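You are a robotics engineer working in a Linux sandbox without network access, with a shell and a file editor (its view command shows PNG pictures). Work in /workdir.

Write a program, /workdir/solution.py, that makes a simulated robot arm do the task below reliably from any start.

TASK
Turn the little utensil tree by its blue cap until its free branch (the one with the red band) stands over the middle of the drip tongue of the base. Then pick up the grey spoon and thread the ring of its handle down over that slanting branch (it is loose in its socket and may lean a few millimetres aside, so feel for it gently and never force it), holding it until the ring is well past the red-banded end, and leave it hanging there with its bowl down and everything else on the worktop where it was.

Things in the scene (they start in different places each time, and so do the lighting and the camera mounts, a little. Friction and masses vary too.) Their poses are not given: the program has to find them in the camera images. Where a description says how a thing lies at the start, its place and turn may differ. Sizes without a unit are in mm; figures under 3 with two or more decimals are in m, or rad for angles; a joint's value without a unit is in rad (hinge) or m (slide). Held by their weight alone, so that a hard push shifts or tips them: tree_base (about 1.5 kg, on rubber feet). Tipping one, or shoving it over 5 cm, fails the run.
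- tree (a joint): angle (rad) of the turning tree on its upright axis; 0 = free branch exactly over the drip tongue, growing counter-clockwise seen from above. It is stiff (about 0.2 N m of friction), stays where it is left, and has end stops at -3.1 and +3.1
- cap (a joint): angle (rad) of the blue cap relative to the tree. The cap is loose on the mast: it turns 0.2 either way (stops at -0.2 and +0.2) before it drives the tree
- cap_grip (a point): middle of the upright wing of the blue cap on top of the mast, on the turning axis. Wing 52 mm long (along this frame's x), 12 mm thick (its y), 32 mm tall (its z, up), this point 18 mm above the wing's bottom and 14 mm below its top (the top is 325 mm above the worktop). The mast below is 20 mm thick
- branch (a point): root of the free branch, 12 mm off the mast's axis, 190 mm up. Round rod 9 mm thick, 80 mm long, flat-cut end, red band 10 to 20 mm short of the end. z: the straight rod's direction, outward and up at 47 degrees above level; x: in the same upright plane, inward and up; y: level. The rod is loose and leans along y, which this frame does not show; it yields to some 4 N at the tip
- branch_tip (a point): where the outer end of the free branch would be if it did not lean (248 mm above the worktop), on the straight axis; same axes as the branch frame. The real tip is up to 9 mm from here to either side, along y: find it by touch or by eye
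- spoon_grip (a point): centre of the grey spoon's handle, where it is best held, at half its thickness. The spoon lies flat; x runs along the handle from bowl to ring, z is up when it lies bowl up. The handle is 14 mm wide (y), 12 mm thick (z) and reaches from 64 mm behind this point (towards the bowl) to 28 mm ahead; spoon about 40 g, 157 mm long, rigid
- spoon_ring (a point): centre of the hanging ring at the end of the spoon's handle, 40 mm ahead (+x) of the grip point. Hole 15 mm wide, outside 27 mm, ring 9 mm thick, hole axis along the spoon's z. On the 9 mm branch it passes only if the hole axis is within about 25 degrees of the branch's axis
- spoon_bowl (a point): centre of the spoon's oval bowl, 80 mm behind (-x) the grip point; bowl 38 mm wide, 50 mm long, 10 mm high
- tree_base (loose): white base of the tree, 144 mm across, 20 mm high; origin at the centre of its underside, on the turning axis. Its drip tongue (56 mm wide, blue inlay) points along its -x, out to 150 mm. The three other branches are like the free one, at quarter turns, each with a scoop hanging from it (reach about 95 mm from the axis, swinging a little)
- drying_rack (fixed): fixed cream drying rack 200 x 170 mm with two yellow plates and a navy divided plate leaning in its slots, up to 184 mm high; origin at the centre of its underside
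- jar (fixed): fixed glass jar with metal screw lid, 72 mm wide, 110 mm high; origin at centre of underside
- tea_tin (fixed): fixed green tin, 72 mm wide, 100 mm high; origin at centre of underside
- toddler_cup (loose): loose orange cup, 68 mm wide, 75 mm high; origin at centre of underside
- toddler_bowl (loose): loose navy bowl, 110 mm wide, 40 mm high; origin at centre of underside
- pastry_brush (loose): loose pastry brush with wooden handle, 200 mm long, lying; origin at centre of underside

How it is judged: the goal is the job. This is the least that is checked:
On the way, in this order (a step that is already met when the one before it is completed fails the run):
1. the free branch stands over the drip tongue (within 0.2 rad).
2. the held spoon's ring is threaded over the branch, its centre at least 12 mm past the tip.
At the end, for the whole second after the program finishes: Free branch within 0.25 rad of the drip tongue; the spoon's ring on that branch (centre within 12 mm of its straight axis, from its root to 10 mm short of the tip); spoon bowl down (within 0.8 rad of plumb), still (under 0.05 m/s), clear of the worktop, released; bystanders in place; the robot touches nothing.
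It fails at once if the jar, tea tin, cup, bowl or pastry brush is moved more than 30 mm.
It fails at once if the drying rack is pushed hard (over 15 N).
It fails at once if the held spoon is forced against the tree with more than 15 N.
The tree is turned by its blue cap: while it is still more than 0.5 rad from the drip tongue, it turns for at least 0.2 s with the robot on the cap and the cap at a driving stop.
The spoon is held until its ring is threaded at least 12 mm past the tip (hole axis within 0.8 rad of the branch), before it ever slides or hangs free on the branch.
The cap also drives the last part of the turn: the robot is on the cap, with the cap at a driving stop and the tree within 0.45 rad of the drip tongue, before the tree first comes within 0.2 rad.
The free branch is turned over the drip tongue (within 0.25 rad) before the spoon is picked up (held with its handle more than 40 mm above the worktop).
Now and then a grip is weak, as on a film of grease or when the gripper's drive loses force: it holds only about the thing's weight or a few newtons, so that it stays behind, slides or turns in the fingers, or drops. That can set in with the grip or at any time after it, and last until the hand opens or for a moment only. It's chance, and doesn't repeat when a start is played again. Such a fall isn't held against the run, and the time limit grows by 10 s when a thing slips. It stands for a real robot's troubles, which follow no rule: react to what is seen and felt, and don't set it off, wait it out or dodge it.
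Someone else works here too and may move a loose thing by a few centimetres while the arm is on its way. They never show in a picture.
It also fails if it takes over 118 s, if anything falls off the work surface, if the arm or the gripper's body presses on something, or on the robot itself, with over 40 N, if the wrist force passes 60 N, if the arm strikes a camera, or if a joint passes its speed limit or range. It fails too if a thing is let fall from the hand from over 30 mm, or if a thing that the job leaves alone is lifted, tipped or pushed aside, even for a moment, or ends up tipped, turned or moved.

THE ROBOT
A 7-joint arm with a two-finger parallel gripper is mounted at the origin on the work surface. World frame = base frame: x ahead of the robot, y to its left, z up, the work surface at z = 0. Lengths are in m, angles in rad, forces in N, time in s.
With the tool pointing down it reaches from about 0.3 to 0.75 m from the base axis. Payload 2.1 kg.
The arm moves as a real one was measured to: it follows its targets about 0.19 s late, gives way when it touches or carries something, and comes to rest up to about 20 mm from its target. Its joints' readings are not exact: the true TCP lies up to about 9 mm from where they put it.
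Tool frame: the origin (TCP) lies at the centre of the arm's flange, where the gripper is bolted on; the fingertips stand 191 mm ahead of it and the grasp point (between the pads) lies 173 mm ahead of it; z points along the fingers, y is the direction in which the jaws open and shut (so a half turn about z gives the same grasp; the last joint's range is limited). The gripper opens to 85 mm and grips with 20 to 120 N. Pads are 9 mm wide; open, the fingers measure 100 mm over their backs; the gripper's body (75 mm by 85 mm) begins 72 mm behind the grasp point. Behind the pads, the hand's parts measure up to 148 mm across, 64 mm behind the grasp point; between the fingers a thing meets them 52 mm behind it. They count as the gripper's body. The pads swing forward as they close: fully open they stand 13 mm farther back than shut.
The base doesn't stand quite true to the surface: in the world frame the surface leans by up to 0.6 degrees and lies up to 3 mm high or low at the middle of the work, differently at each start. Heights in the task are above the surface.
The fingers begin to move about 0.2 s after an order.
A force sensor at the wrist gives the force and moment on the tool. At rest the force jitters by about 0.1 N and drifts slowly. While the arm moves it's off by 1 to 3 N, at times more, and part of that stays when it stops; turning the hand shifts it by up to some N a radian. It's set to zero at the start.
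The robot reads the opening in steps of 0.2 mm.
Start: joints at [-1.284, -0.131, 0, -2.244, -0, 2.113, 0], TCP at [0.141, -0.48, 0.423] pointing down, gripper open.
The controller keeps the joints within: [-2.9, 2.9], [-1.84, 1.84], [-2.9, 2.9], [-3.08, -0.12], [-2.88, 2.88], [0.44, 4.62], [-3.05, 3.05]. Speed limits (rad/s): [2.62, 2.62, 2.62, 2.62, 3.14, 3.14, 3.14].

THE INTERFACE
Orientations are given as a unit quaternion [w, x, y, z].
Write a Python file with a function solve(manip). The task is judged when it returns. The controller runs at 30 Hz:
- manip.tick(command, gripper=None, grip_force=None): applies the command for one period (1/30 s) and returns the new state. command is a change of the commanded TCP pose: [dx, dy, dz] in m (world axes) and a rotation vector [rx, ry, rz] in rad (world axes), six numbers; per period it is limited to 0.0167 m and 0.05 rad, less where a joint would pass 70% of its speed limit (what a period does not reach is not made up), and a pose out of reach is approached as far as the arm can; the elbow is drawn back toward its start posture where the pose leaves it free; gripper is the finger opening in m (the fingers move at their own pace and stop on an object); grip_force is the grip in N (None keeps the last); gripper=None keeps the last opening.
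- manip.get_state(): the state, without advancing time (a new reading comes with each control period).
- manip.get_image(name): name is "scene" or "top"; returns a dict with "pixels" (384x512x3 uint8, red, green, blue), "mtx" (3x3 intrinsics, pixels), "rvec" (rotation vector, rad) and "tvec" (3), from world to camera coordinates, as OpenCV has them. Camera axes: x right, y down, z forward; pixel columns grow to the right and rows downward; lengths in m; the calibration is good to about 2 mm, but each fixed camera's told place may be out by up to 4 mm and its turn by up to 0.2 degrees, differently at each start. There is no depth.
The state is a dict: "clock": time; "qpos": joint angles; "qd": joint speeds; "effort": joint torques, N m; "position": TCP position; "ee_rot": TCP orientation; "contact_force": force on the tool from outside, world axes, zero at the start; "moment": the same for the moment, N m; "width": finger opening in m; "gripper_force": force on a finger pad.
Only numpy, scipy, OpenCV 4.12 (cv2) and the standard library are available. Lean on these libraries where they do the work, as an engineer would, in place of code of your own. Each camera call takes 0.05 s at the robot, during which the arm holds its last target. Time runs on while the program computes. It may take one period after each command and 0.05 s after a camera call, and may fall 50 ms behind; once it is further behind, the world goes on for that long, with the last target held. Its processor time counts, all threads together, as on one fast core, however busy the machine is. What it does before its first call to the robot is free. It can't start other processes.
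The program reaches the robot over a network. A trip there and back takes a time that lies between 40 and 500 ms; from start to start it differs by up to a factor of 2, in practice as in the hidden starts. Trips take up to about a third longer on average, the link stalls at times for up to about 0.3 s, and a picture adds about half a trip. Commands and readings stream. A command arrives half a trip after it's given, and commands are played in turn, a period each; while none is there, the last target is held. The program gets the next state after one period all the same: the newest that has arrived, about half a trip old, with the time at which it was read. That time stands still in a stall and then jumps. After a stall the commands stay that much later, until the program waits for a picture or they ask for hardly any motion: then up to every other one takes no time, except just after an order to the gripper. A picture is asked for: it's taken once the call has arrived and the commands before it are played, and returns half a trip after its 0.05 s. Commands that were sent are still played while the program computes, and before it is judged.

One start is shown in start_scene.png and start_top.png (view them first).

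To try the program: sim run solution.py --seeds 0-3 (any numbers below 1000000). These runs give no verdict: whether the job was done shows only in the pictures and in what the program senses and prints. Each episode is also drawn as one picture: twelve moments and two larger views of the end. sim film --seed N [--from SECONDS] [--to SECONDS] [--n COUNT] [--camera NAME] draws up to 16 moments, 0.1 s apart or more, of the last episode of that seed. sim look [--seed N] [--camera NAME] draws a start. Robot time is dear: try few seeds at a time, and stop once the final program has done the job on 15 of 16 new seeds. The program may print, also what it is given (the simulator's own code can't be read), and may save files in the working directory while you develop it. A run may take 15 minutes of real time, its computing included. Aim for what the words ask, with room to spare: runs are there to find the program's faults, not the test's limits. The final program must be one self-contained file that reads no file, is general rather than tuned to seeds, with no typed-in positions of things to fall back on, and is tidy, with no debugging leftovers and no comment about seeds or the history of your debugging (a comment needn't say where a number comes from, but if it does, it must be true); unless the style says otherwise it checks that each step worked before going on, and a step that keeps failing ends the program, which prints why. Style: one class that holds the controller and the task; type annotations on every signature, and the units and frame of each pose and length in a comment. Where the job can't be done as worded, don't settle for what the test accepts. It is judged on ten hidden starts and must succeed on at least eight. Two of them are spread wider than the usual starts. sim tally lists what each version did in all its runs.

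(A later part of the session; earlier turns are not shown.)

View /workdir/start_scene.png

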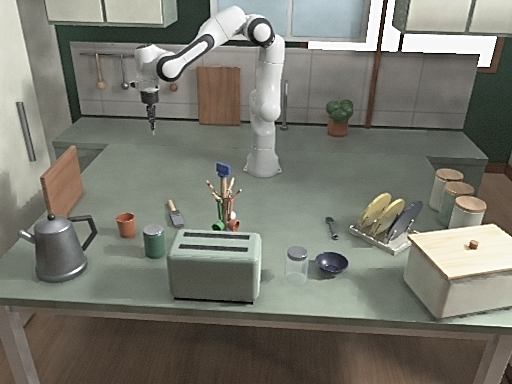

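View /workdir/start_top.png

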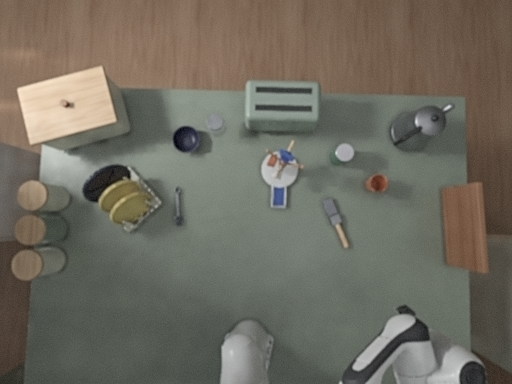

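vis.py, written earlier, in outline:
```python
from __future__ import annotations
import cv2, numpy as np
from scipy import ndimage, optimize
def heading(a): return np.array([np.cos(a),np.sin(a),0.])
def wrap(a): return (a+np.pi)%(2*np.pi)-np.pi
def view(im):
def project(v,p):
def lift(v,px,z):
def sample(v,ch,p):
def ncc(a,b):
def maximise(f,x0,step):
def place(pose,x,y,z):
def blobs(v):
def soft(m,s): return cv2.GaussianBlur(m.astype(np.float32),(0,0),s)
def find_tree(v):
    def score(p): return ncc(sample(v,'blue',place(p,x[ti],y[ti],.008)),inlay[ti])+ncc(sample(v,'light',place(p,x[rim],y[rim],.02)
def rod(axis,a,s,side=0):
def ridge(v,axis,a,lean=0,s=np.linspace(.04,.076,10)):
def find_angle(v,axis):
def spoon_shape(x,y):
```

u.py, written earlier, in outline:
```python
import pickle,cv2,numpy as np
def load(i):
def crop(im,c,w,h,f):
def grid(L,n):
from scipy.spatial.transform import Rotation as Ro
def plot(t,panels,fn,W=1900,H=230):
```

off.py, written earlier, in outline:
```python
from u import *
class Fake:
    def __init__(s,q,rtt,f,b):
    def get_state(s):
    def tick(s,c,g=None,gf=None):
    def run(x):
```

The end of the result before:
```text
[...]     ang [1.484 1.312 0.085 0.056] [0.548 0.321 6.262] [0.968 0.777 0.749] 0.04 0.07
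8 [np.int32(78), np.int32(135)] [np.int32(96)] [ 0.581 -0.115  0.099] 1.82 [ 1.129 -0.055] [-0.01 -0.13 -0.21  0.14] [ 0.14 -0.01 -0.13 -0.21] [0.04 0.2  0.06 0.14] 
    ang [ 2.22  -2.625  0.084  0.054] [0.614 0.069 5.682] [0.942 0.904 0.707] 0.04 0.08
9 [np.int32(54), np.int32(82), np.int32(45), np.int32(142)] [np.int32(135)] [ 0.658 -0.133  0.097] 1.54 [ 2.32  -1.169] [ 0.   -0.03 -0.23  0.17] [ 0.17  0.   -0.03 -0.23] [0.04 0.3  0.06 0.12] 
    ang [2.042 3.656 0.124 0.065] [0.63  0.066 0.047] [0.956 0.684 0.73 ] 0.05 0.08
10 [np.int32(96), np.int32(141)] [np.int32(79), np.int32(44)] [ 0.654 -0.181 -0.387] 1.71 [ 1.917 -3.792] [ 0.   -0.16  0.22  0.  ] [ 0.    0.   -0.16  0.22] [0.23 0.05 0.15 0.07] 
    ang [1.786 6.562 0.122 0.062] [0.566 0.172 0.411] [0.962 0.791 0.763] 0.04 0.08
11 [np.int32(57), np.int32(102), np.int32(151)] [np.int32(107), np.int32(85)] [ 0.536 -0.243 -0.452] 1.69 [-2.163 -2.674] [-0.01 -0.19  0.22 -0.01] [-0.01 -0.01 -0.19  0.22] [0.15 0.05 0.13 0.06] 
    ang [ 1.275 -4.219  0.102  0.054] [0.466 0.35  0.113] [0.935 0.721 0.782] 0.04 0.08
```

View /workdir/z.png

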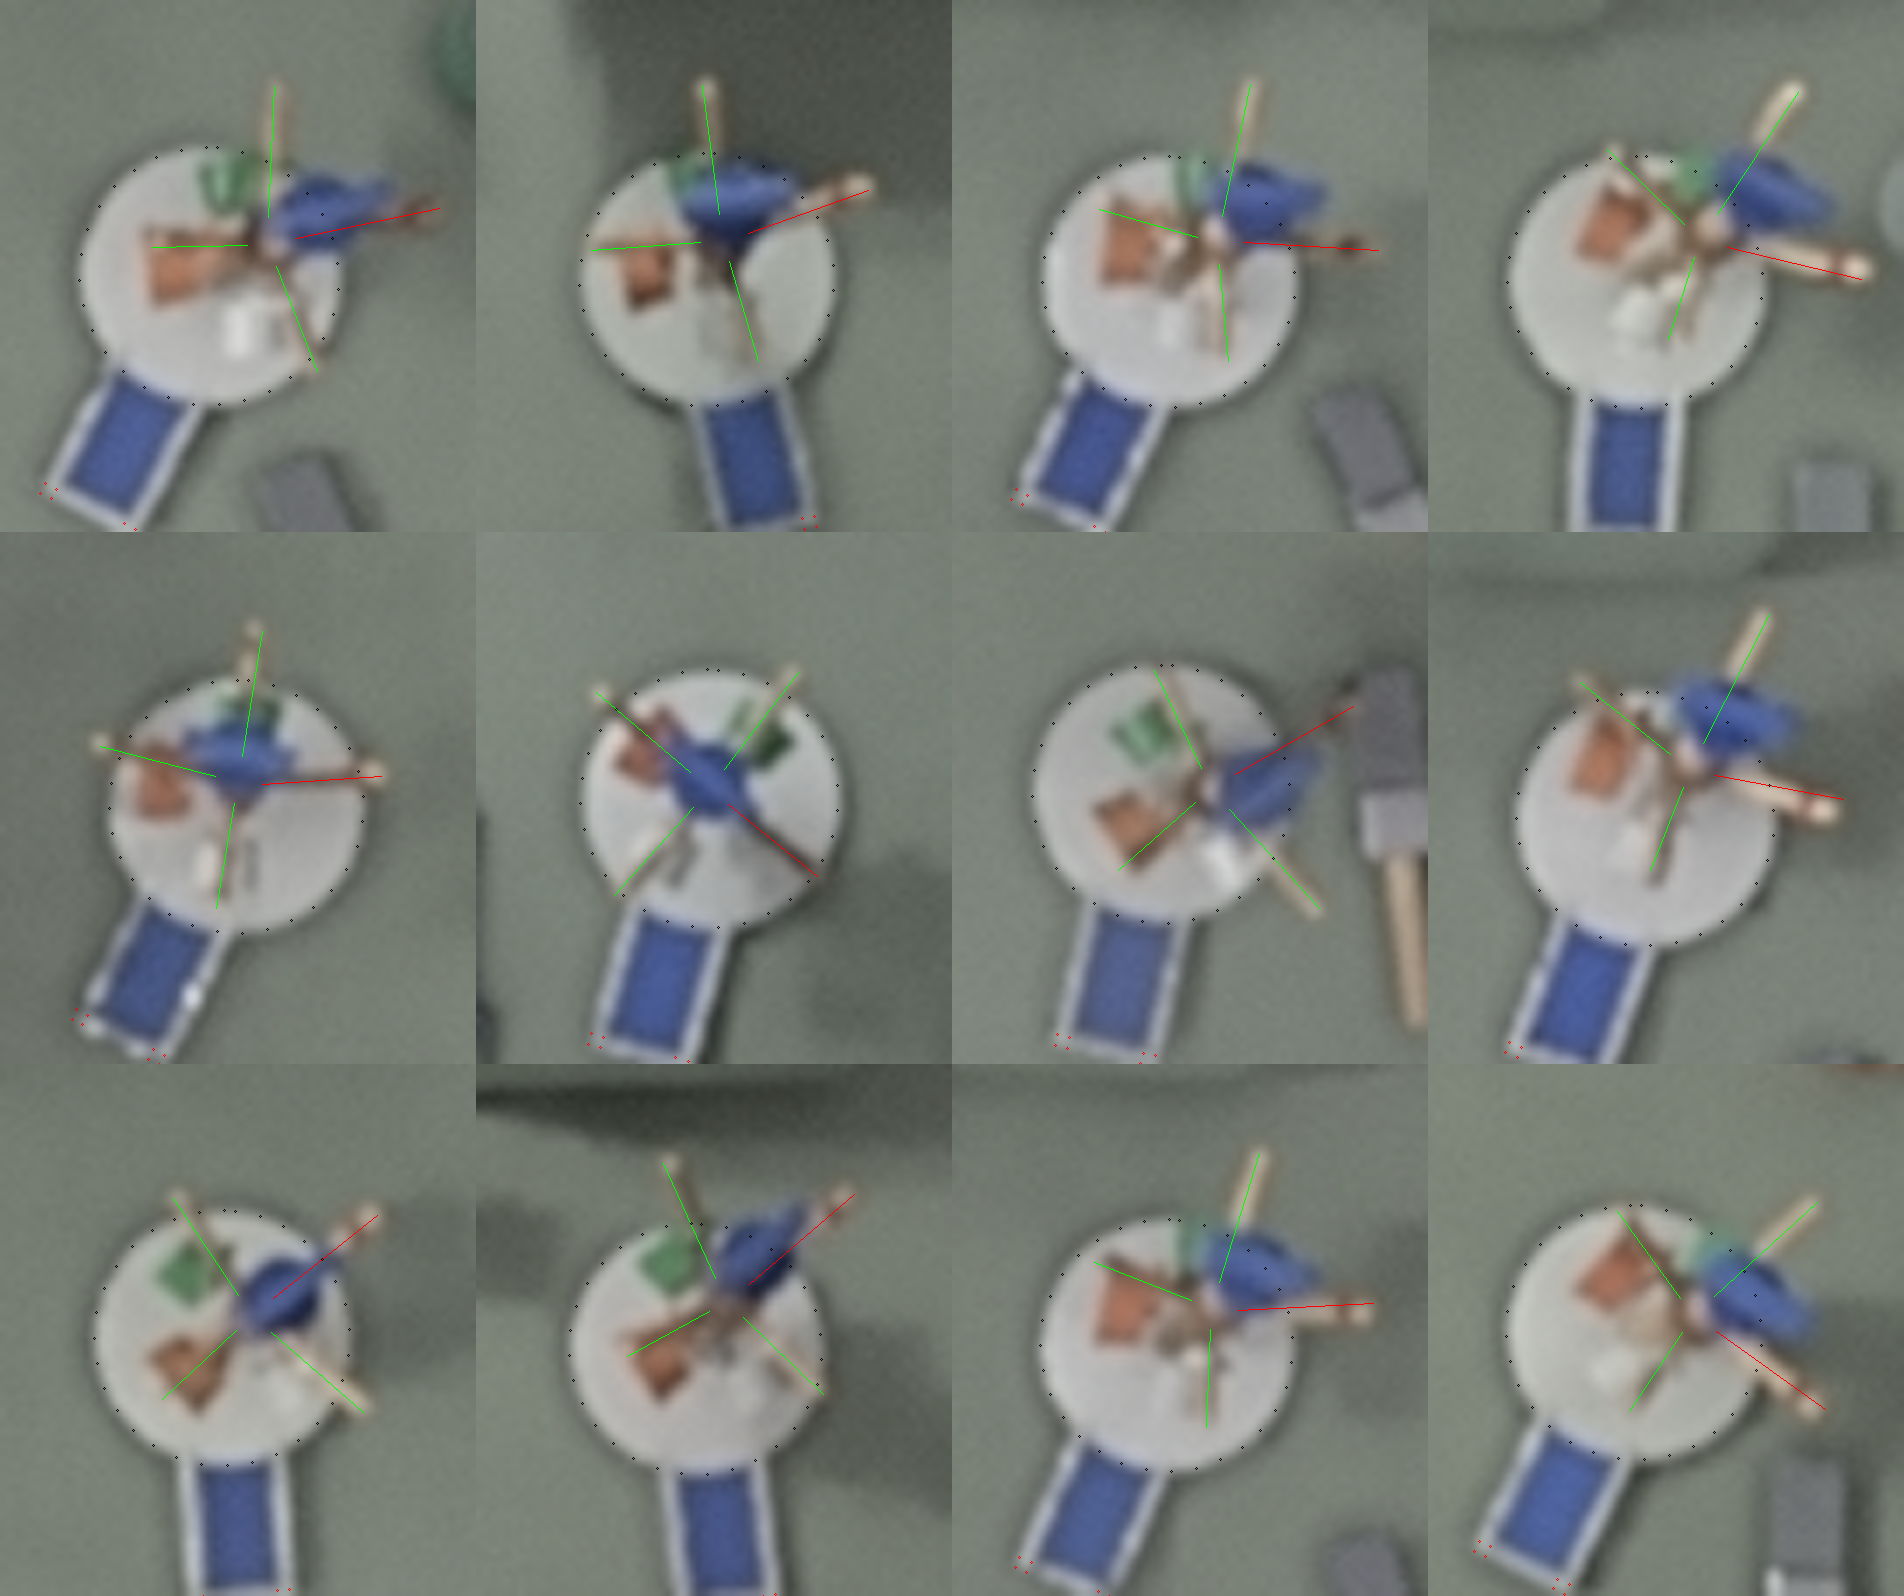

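```bash
cd /workdir; mkdir -p looks; for s in $(seq 100 179); do f=$(sim look --seed $s --camera top | sed 's/picture: //'); mv $f looks/$s.png; done; cat > a5.py <<'E'
from vis import *;from u import *
import io,contextlib
np.set_printoptions(precision=3,suppress=True,linewidth=200)
c=load(1)['top'];Z=[];L=[]
for s in range(100,180):
    px=cv2.imread(f'looks/{s}.png')[:,:,::-1];v=view(dict(c,pixels=px));b=find_tree(v)
    if b is None:print(s,'none');continue
    p,sc,cap=b
    with contextlib.redirect_stdout(io.StringIO()):a,l,s1,s2=find_angle(v,cap)
    sp=find_spoon(v);Z.append([s,*p,sc,wrap(a-p[2]-np.pi),*sp[0][:2],wrap(sp[0][2]),*sp[1:],*(sp[0]-p)[:2]]);L.append(px[100:270,110:350,::-1])
Z=np.array(Z);print(Z.min(0));print(Z.max(0));d=np.hypot(Z[:,-1],Z[:,-2]);print(Z[d.argsort()[:10]]);print(np.sort(Z[:,5]));print(np.sort(Z[:,1]))
idx=list(d.argsort()[:10])+list((-Z[:,7]).argsort()[:10]);print(Z[idx,0])
cv2.imwrite('z.png',cv2.resize(grid([L[i] for i in idx],5),None,fx=1.6,fy=1.6,interpolation=cv2.INTER_CUBIC))
E
python3 a5.py
```

View /workdir/z.png

```text
173 none
[100.      0.462  -0.303  -0.535   1.524   1.063   0.39   -0.149  -1.623   0.771   0.677   0.671  -0.209   0.107]
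[179.      0.698   0.027   0.238   1.862   2.485   0.895   0.365   0.817   0.977   0.959   0.959   0.374   0.603]
[[124.      0.563  -0.037   0.062   1.731   1.917   0.6     0.107  -0.288   0.975   0.719   0.751   0.037   0.144]
 [150.      0.497  -0.014  -0.284   1.862   1.974   0.534   0.139   0.163   0.967   0.743   0.719   0.036   0.153]
 [110.      0.6    -0.089  -0.135   1.661   1.426   0.629   0.071  -0.265   0.959   0.746   0.737   0.029   0.16 ]
 [172.      0.554  -0.132  -0.271   1.825   1.685   0.546   0.038  -0.829   0.967   0.782   0.757  -0.008   0.17 ]
 [174.      0.598  -0.025  -0.187   1.682   1.227   0.487   0.117  -0.59    0.965   0.723   0.704  -0.111   0.142]
 [175.      0.645  -0.124  -0.45    1.555   1.219   0.597   0.062  -0.152   0.969   0.715   0.765  -0.048   0.186]
 [147.      0.656  -0.028  -0.094   1.524   2.15    0.65    0.167  -0.072   0.963   0.904   0.747  -0.006   0.196]
 [153.      0.58   -0.034   0.121   1.741   1.574   0.523   0.183   0.167   0.961   0.694   0.762  -0.057   0.217]
 [179.      0.597  -0.065  -0.433   1.743   2.038   0.63    0.169  -0.019   0.972   0.753   0.755   0.033   0.234]
 [135.      0.509  -0.098   0.238   1.825   1.376   0.565   0.134  -0.057   0.965   0.748   0.733   0.056   0.232]]
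[1.063 1.082 1.147 1.158 1.182 1.195 1.219 1.227 1.257 1.274 1.278 1.334 1.361 1.376 1.407 1.412 1.415 1.426 1.44  1.445 1.453 1.477 1.489 1.516 1.568 1.574 1.591 1.599 1.617 1.651 1.68  1.685 1.698
 1.709 1.751 1.762 1.786 1.795 1.811 1.827 1.834 1.862 1.874 1.875 1.877 1.878 1.897 1.901 1.917 1.953 1.959 1.974 1.997 2.038 2.039 2.047 2.048 2.061 2.074 2.093 2.119 2.138 2.15  2.171 2.18  2.181
 2.185 2.217 2.24  2.241 2.277 2.287 2.309 2.311 2.312 2.314 2.318 2.459 2.485]
[0.462 0.466 0.471 0.482 0.489 0.496 0.497 0.509 0.512 0.521 0.525 0.528 0.53  0.534 0.537 0.554 0.556 0.557 0.557 0.559 0.56  0.561 0.563 0.563 0.563 0.564 0.564 0.565 0.565 0.572 0.578 0.58  0.583
 0.589 0.589 0.591 0.591 0.594 0.594 0.597 0.597 0.597 0.598 0.6   0.6   0.604 0.605 0.605 0.607 0.607 0.613 0.615 0.616 0.616 0.617 0.621 0.622 0.623 0.63  0.634 0.643 0.645 0.649 0.649 0.653 0.654
 0.656 0.658 0.659 0.66  0.662 0.664 0.668 0.67  0.678 0.684 0.695 0.697 0.698]
[124. 150. 110. 172. 174. 175. 147. 153. 179. 135. 171. 104. 100. 166. 162. 123. 105. 157. 168. 144.]
```

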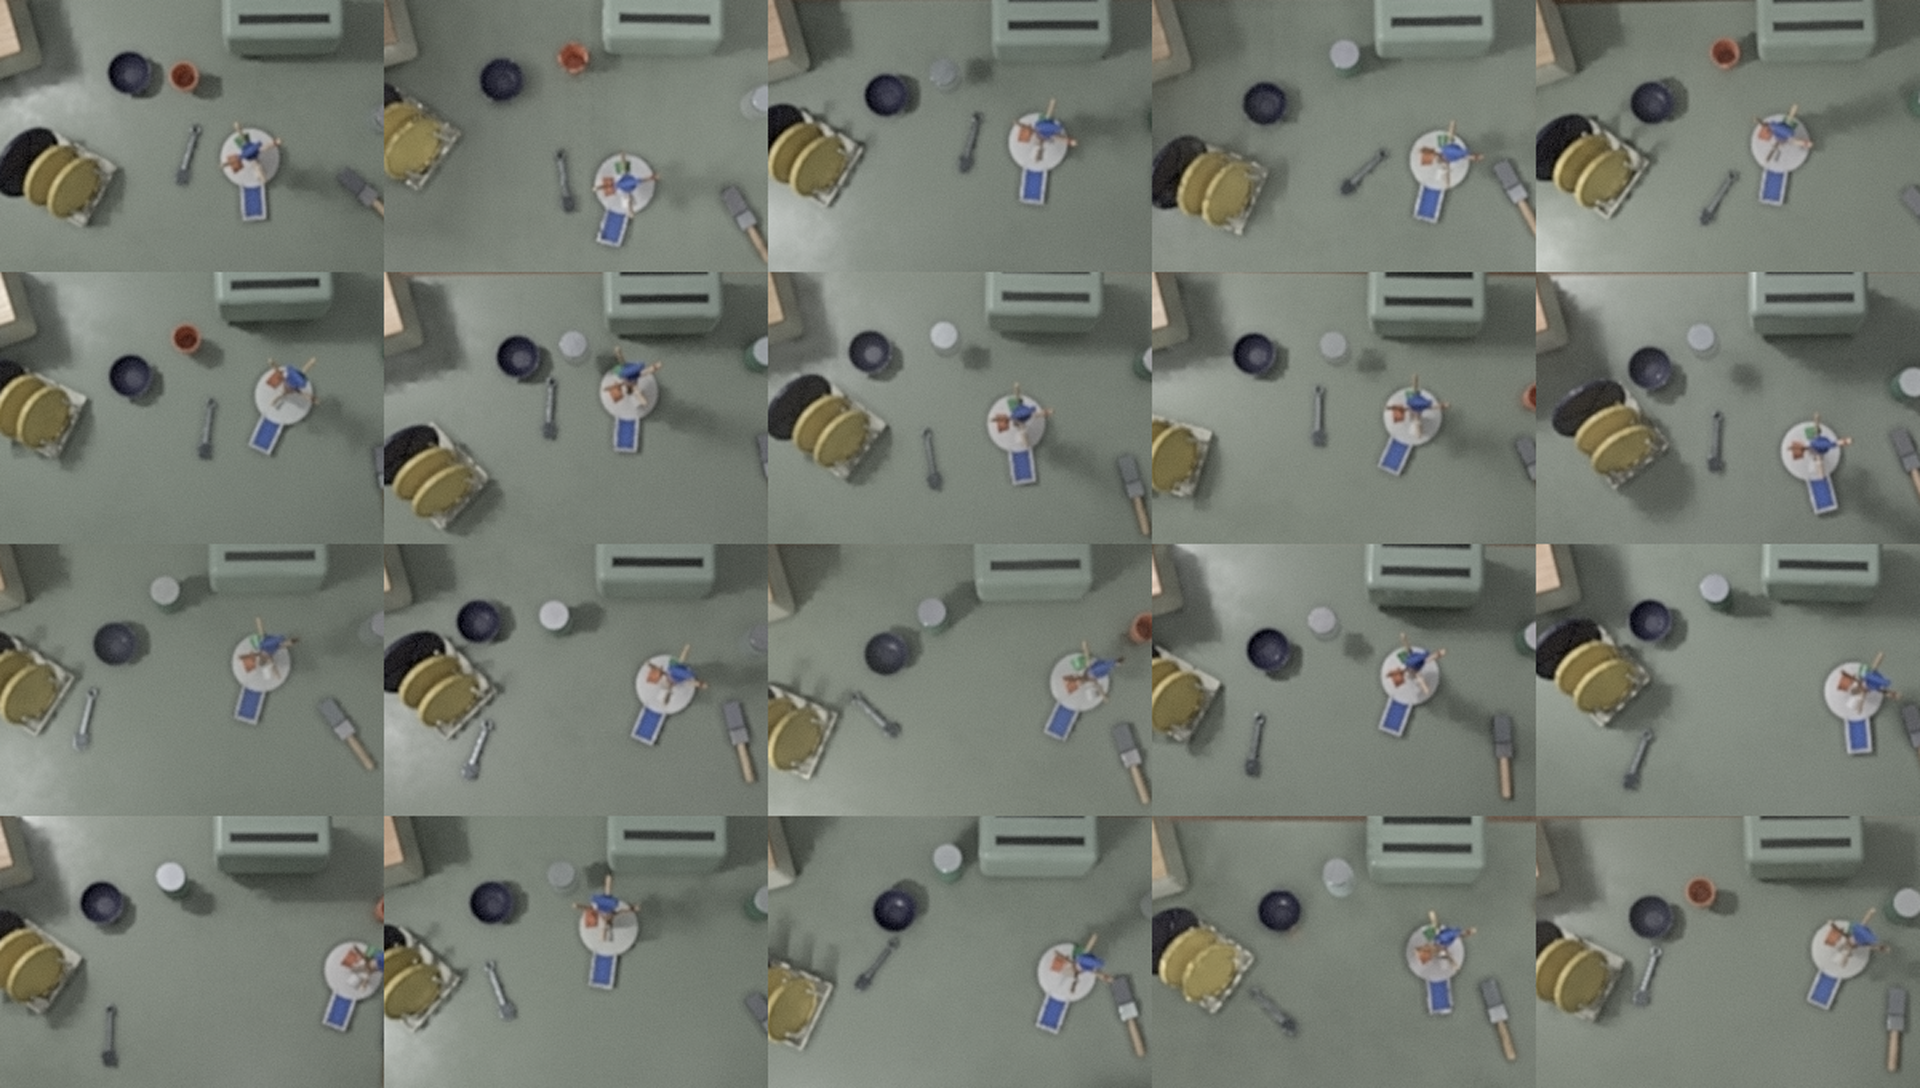

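```bash
cd /workdir; cat >> a5.py <<'E'
bad=[i for i in range(len(Z)) if Z[i,9]<.93 or Z[i,6]>.7 or Z[i,10]>.85];print(Z[bad])
v=view(dict(c,pixels=cv2.imread('looks/173.png')[:,:,::-1]));print(blobs(v))
cv2.imwrite('z.png',grid([cv2.imread(f'looks/{int(s)}.png') for s in [173]+[Z[i,0] for i in bad if Z[i,9]<.93 or Z[i,6]>.7][:8]],3))
E
python3 a5.py | tail -30
cat > off2.py <<'E'
from off import *
from collections import deque
def test(ff,eps,ki,rtt,fs):
    q0=np.array([-0.2081,-0.5359,-0.0643,-2.7399,0.1543,2.5687,-0.3976]);m=Fake(q0,rtt,F0*fs,B0);s=m.get_state()
    pt=np.array([.05,0,.19]);R=Ro.from_quat(s['ee_rot'],scalar_first=True);P=s['position']+R.apply(pt);A=R.as_matrix()
    cp,cr=s['position'],R;up,ur=cp,cr;trim=np.zeros(6);lead=np.zeros(7);n=int((rtt+.19)*30);hist=deque([P]*n,n);out=[];P0=P.copy()
    def step(p,ax=None):
        nonlocal s,cp,cr,up,ur,lead,P
        P=p;r=Ro.from_quat(s['ee_rot'],scalar_first=True);x=s['position']+r.apply(pt);e=np.r_[hist[0]-x,(R*r.inv()).as_rotvec()*.5];v=np.linalg.norm(p-hist[0])/(n/30)
        out.append(np.r_[x-P0,hist[0]-P0]);hist.append(p)
        trim[:]+=ki/30*e/(1+(v/.05)**2)
        nr=Ro.from_rotvec(trim[3:])*R;np_=p+trim[:3]-nr.apply(pt);J=fk(s['qpos'])[1];Jp=np.linalg.pinv(J)
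        dq=Jp@np.r_[np_-up,(nr*ur.inv()).as_rotvec()]+(np.eye(7)-Jp@J)@(W*(H-s['qpos']))/60*NULL;up,ur=np_,nr
        lead=np.clip(lead+dq/eps,-1,1);o=J@np.linalg.solve(KQ+J.T@KX@J,ff*F0*lead)
        tp,tr=up+o[:3],Ro.from_rotvec(o[3:])*ur;s=m.tick(np.r_[tp-cp,(tr*cr.inv()).as_rotvec()]);cp,cr=tp,tr
    def go(d,v,w=1.2):
        d=A@np.array(d)/1e3;p0=P;N=int(np.linalg.norm(d)/v*30)+1
        for i in range(1,N+1):step(p0+d*i/N)
        for i in range(int(w*30)):step(P)
    go([0,0,.01],.01,5);out.clear()
    for d,v in[((0,0,30),.03),((10,0,0),.006),((-6,0,0),.03),((20,25,0),.03),((0,-8,0),.006),((0,5,-22),.03),((0,-22,0),.03),((0,0,15),.008),((0,0,40),.015),((2,0,0),.01),((0,2,0),.01)]:go(d,v)
    o=np.array(out)*1e3;return (o[:,:3]-o[:,3:])@A,o[:,3:]@A
L=[]
for ff,eps,ki,NULL,fs in[(0,.001,1,0,1),(.8,.001,1,0,1),(.8,.0003,1,0,1),(.8,.001,1.6,0,1),(.8,.001,1,1,1),(.8,.001,1,0,.7),(.8,.001,1,0,1.3)]:
    e,r=test(ff,eps,ki,.28,fs);L.append((str((ff,eps,ki,NULL,fs)),e));print(L[-1][0],e.std(0),abs(e).max(0))
plot(np.arange(len(e))/30,[('ref',r)]+L,'z2.png',H=170)
E
python3 off2.py
```

View /workdir/z.png

View /workdir/z2.png

```text
 [179.      0.597  -0.065  -0.433   1.743   2.038   0.63    0.169  -0.019   0.972   0.753   0.755   0.033   0.234]
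 [135.      0.509  -0.098   0.238   1.825   1.376   0.565   0.134  -0.057   0.965   0.748   0.733   0.056   0.232]]
[1.063 1.082 1.147 1.158 1.182 1.195 1.219 1.227 1.257 1.274 1.278 1.334 1.361 1.376 1.407 1.412 1.415 1.426 1.44  1.445 1.453 1.477 1.489 1.516 1.568 1.574 1.591 1.599 1.617 1.651 1.68  1.685 1.698
 1.709 1.751 1.762 1.786 1.795 1.811 1.827 1.834 1.862 1.874 1.875 1.877 1.878 1.897 1.901 1.917 1.953 1.959 1.974 1.997 2.038 2.039 2.047 2.048 2.061 2.074 2.093 2.119 2.138 2.15  2.171 2.18  2.181
 2.185 2.217 2.24  2.241 2.277 2.287 2.309 2.311 2.312 2.314 2.318 2.459 2.485]
[0.462 0.466 0.471 0.482 0.489 0.496 0.497 0.509 0.512 0.521 0.525 0.528 0.53  0.534 0.537 0.554 0.556 0.557 0.557 0.559 0.56  0.561 0.563 0.563 0.563 0.564 0.564 0.565 0.565 0.572 0.578 0.58  0.583
 0.589 0.589 0.591 0.591 0.594 0.594 0.597 0.597 0.597 0.598 0.6   0.6   0.604 0.605 0.605 0.607 0.607 0.613 0.615 0.616 0.616 0.617 0.621 0.622 0.623 0.63  0.634 0.643 0.645 0.649 0.649 0.653 0.654
 0.656 0.658 0.659 0.66  0.662 0.664 0.668 0.67  0.678 0.684 0.695 0.697 0.698]
[124. 150. 110. 172. 174. 175. 147. 153. 179. 135. 171. 104. 100. 166. 162. 123. 105. 157. 168. 144.]
[[103.      0.537  -0.27    0.159   1.649   2.074   0.605   0.26   -0.14    0.927   0.696   0.745   0.068   0.531]
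 [105.      0.678   0.022  -0.157   1.621   1.617   0.553   0.309   0.364   0.977   0.959   0.784  -0.125   0.286]
 [114.      0.617  -0.135  -0.003   1.698   1.862   0.44    0.285  -0.313   0.957   0.904   0.703  -0.178   0.42 ]
 [115.      0.697  -0.048   0.132   1.727   1.063   0.508   0.127  -0.439   0.95    0.904   0.904  -0.189   0.175]
 [119.      0.564  -0.022  -0.415   1.769   2.047   0.39    0.263  -0.495   0.954   0.904   0.672  -0.174   0.285]
 [121.      0.605  -0.19   -0.047   1.633   1.901   0.602   0.248   0.124   0.886   0.712   0.72   -0.002   0.438]
 [126.      0.66   -0.035   0.228   1.538   1.257   0.505   0.206   0.183   0.972   0.904   0.736  -0.154   0.24 ]
 [128.      0.695  -0.089  -0.202   1.646   1.158   0.622   0.283   0.605   0.967   0.904   0.711  -0.073   0.372]
 [136.      0.67   -0.111  -0.227   1.616   2.138   0.461   0.296   0.083   0.973   0.959   0.741  -0.209   0.407]
 [144.      0.621  -0.176  -0.419   1.619   1.489   0.585   0.298  -0.313   0.919   0.766   0.766  -0.036   0.474]
 [145.      0.482  -0.252  -0.321   1.57    2.287   0.46    0.184  -0.199   0.976   0.959   0.735  -0.022   0.436]
 [147.      0.656  -0.028  -0.094   1.524   2.15    0.65    0.167  -0.072   0.963   0.904   0.747  -0.006   0.196]
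 [151.      0.559  -0.257  -0.012   1.59    1.591   0.658   0.08   -1.009   0.94    0.959   0.736   0.099   0.336]
 [157.      0.561  -0.16   -0.371   1.587   1.698   0.606   0.3    -0.681   0.863   0.722   0.675   0.044   0.46 ]
 [160.      0.594  -0.096  -0.061   1.796   1.959   0.574   0.174  -0.484   0.927   0.683   0.683  -0.02    0.27 ]
 [165.      0.563  -0.145   0.18    1.77    2.24    0.54    0.213  -0.147   0.969   0.959   0.775  -0.023   0.358]
 [166.      0.63   -0.059  -0.354   1.704   2.309   0.493   0.322  -0.152   0.967   0.904   0.78   -0.137   0.381]
 [176.      0.591  -0.082   0.12    1.737   2.171   0.537   0.184  -0.356   0.967   0.959   0.959  -0.055   0.266]
 [177.      0.521  -0.256  -0.111   1.565   2.18    0.895  -0.149  -1.623   0.771   0.682   0.671   0.374   0.107]
 [178.      0.591  -0.215   0.072   1.579   1.44    0.539   0.189   0.212   0.969   0.904   0.734  -0.053   0.404]]
[(array([304.801, 224.837]), np.int32(141))]
(0, 0.001, 1, 0, 1) [2.88925136 1.28692939 1.8809084 ] [6.33028928 3.89389498 6.23801328]
(0.8, 0.001, 1, 0, 1) [1.16881468 0.78066104 0.78547371] [3.78754308 2.84116085 2.47799237]
(0.8, 0.0003, 1, 0, 1) [1.1189435  0.87751671 0.79467855] [3.87661944 3.1609099  2.60973759]
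(0.8, 0.001, 1.6, 0, 1) [1.10390942 0.8749434  0.93020764] [4.39278377 3.34587753 2.75050837]
(0.8, 0.001, 1, 1, 1) [1.23333358 0.90390305 0.79219929] [3.85618625 2.39484559 2.70458125]
(0.8, 0.001, 1, 0, 0.7) [0.55899064 0.59364776 0.49776771] [1.49181035 1.65682458 1.93322862]
(0.8, 0.001, 1, 0, 1.3) [1.96746845 1.16675668 1.26595521] [5.96621372 4.57241242 3.54897286]
```

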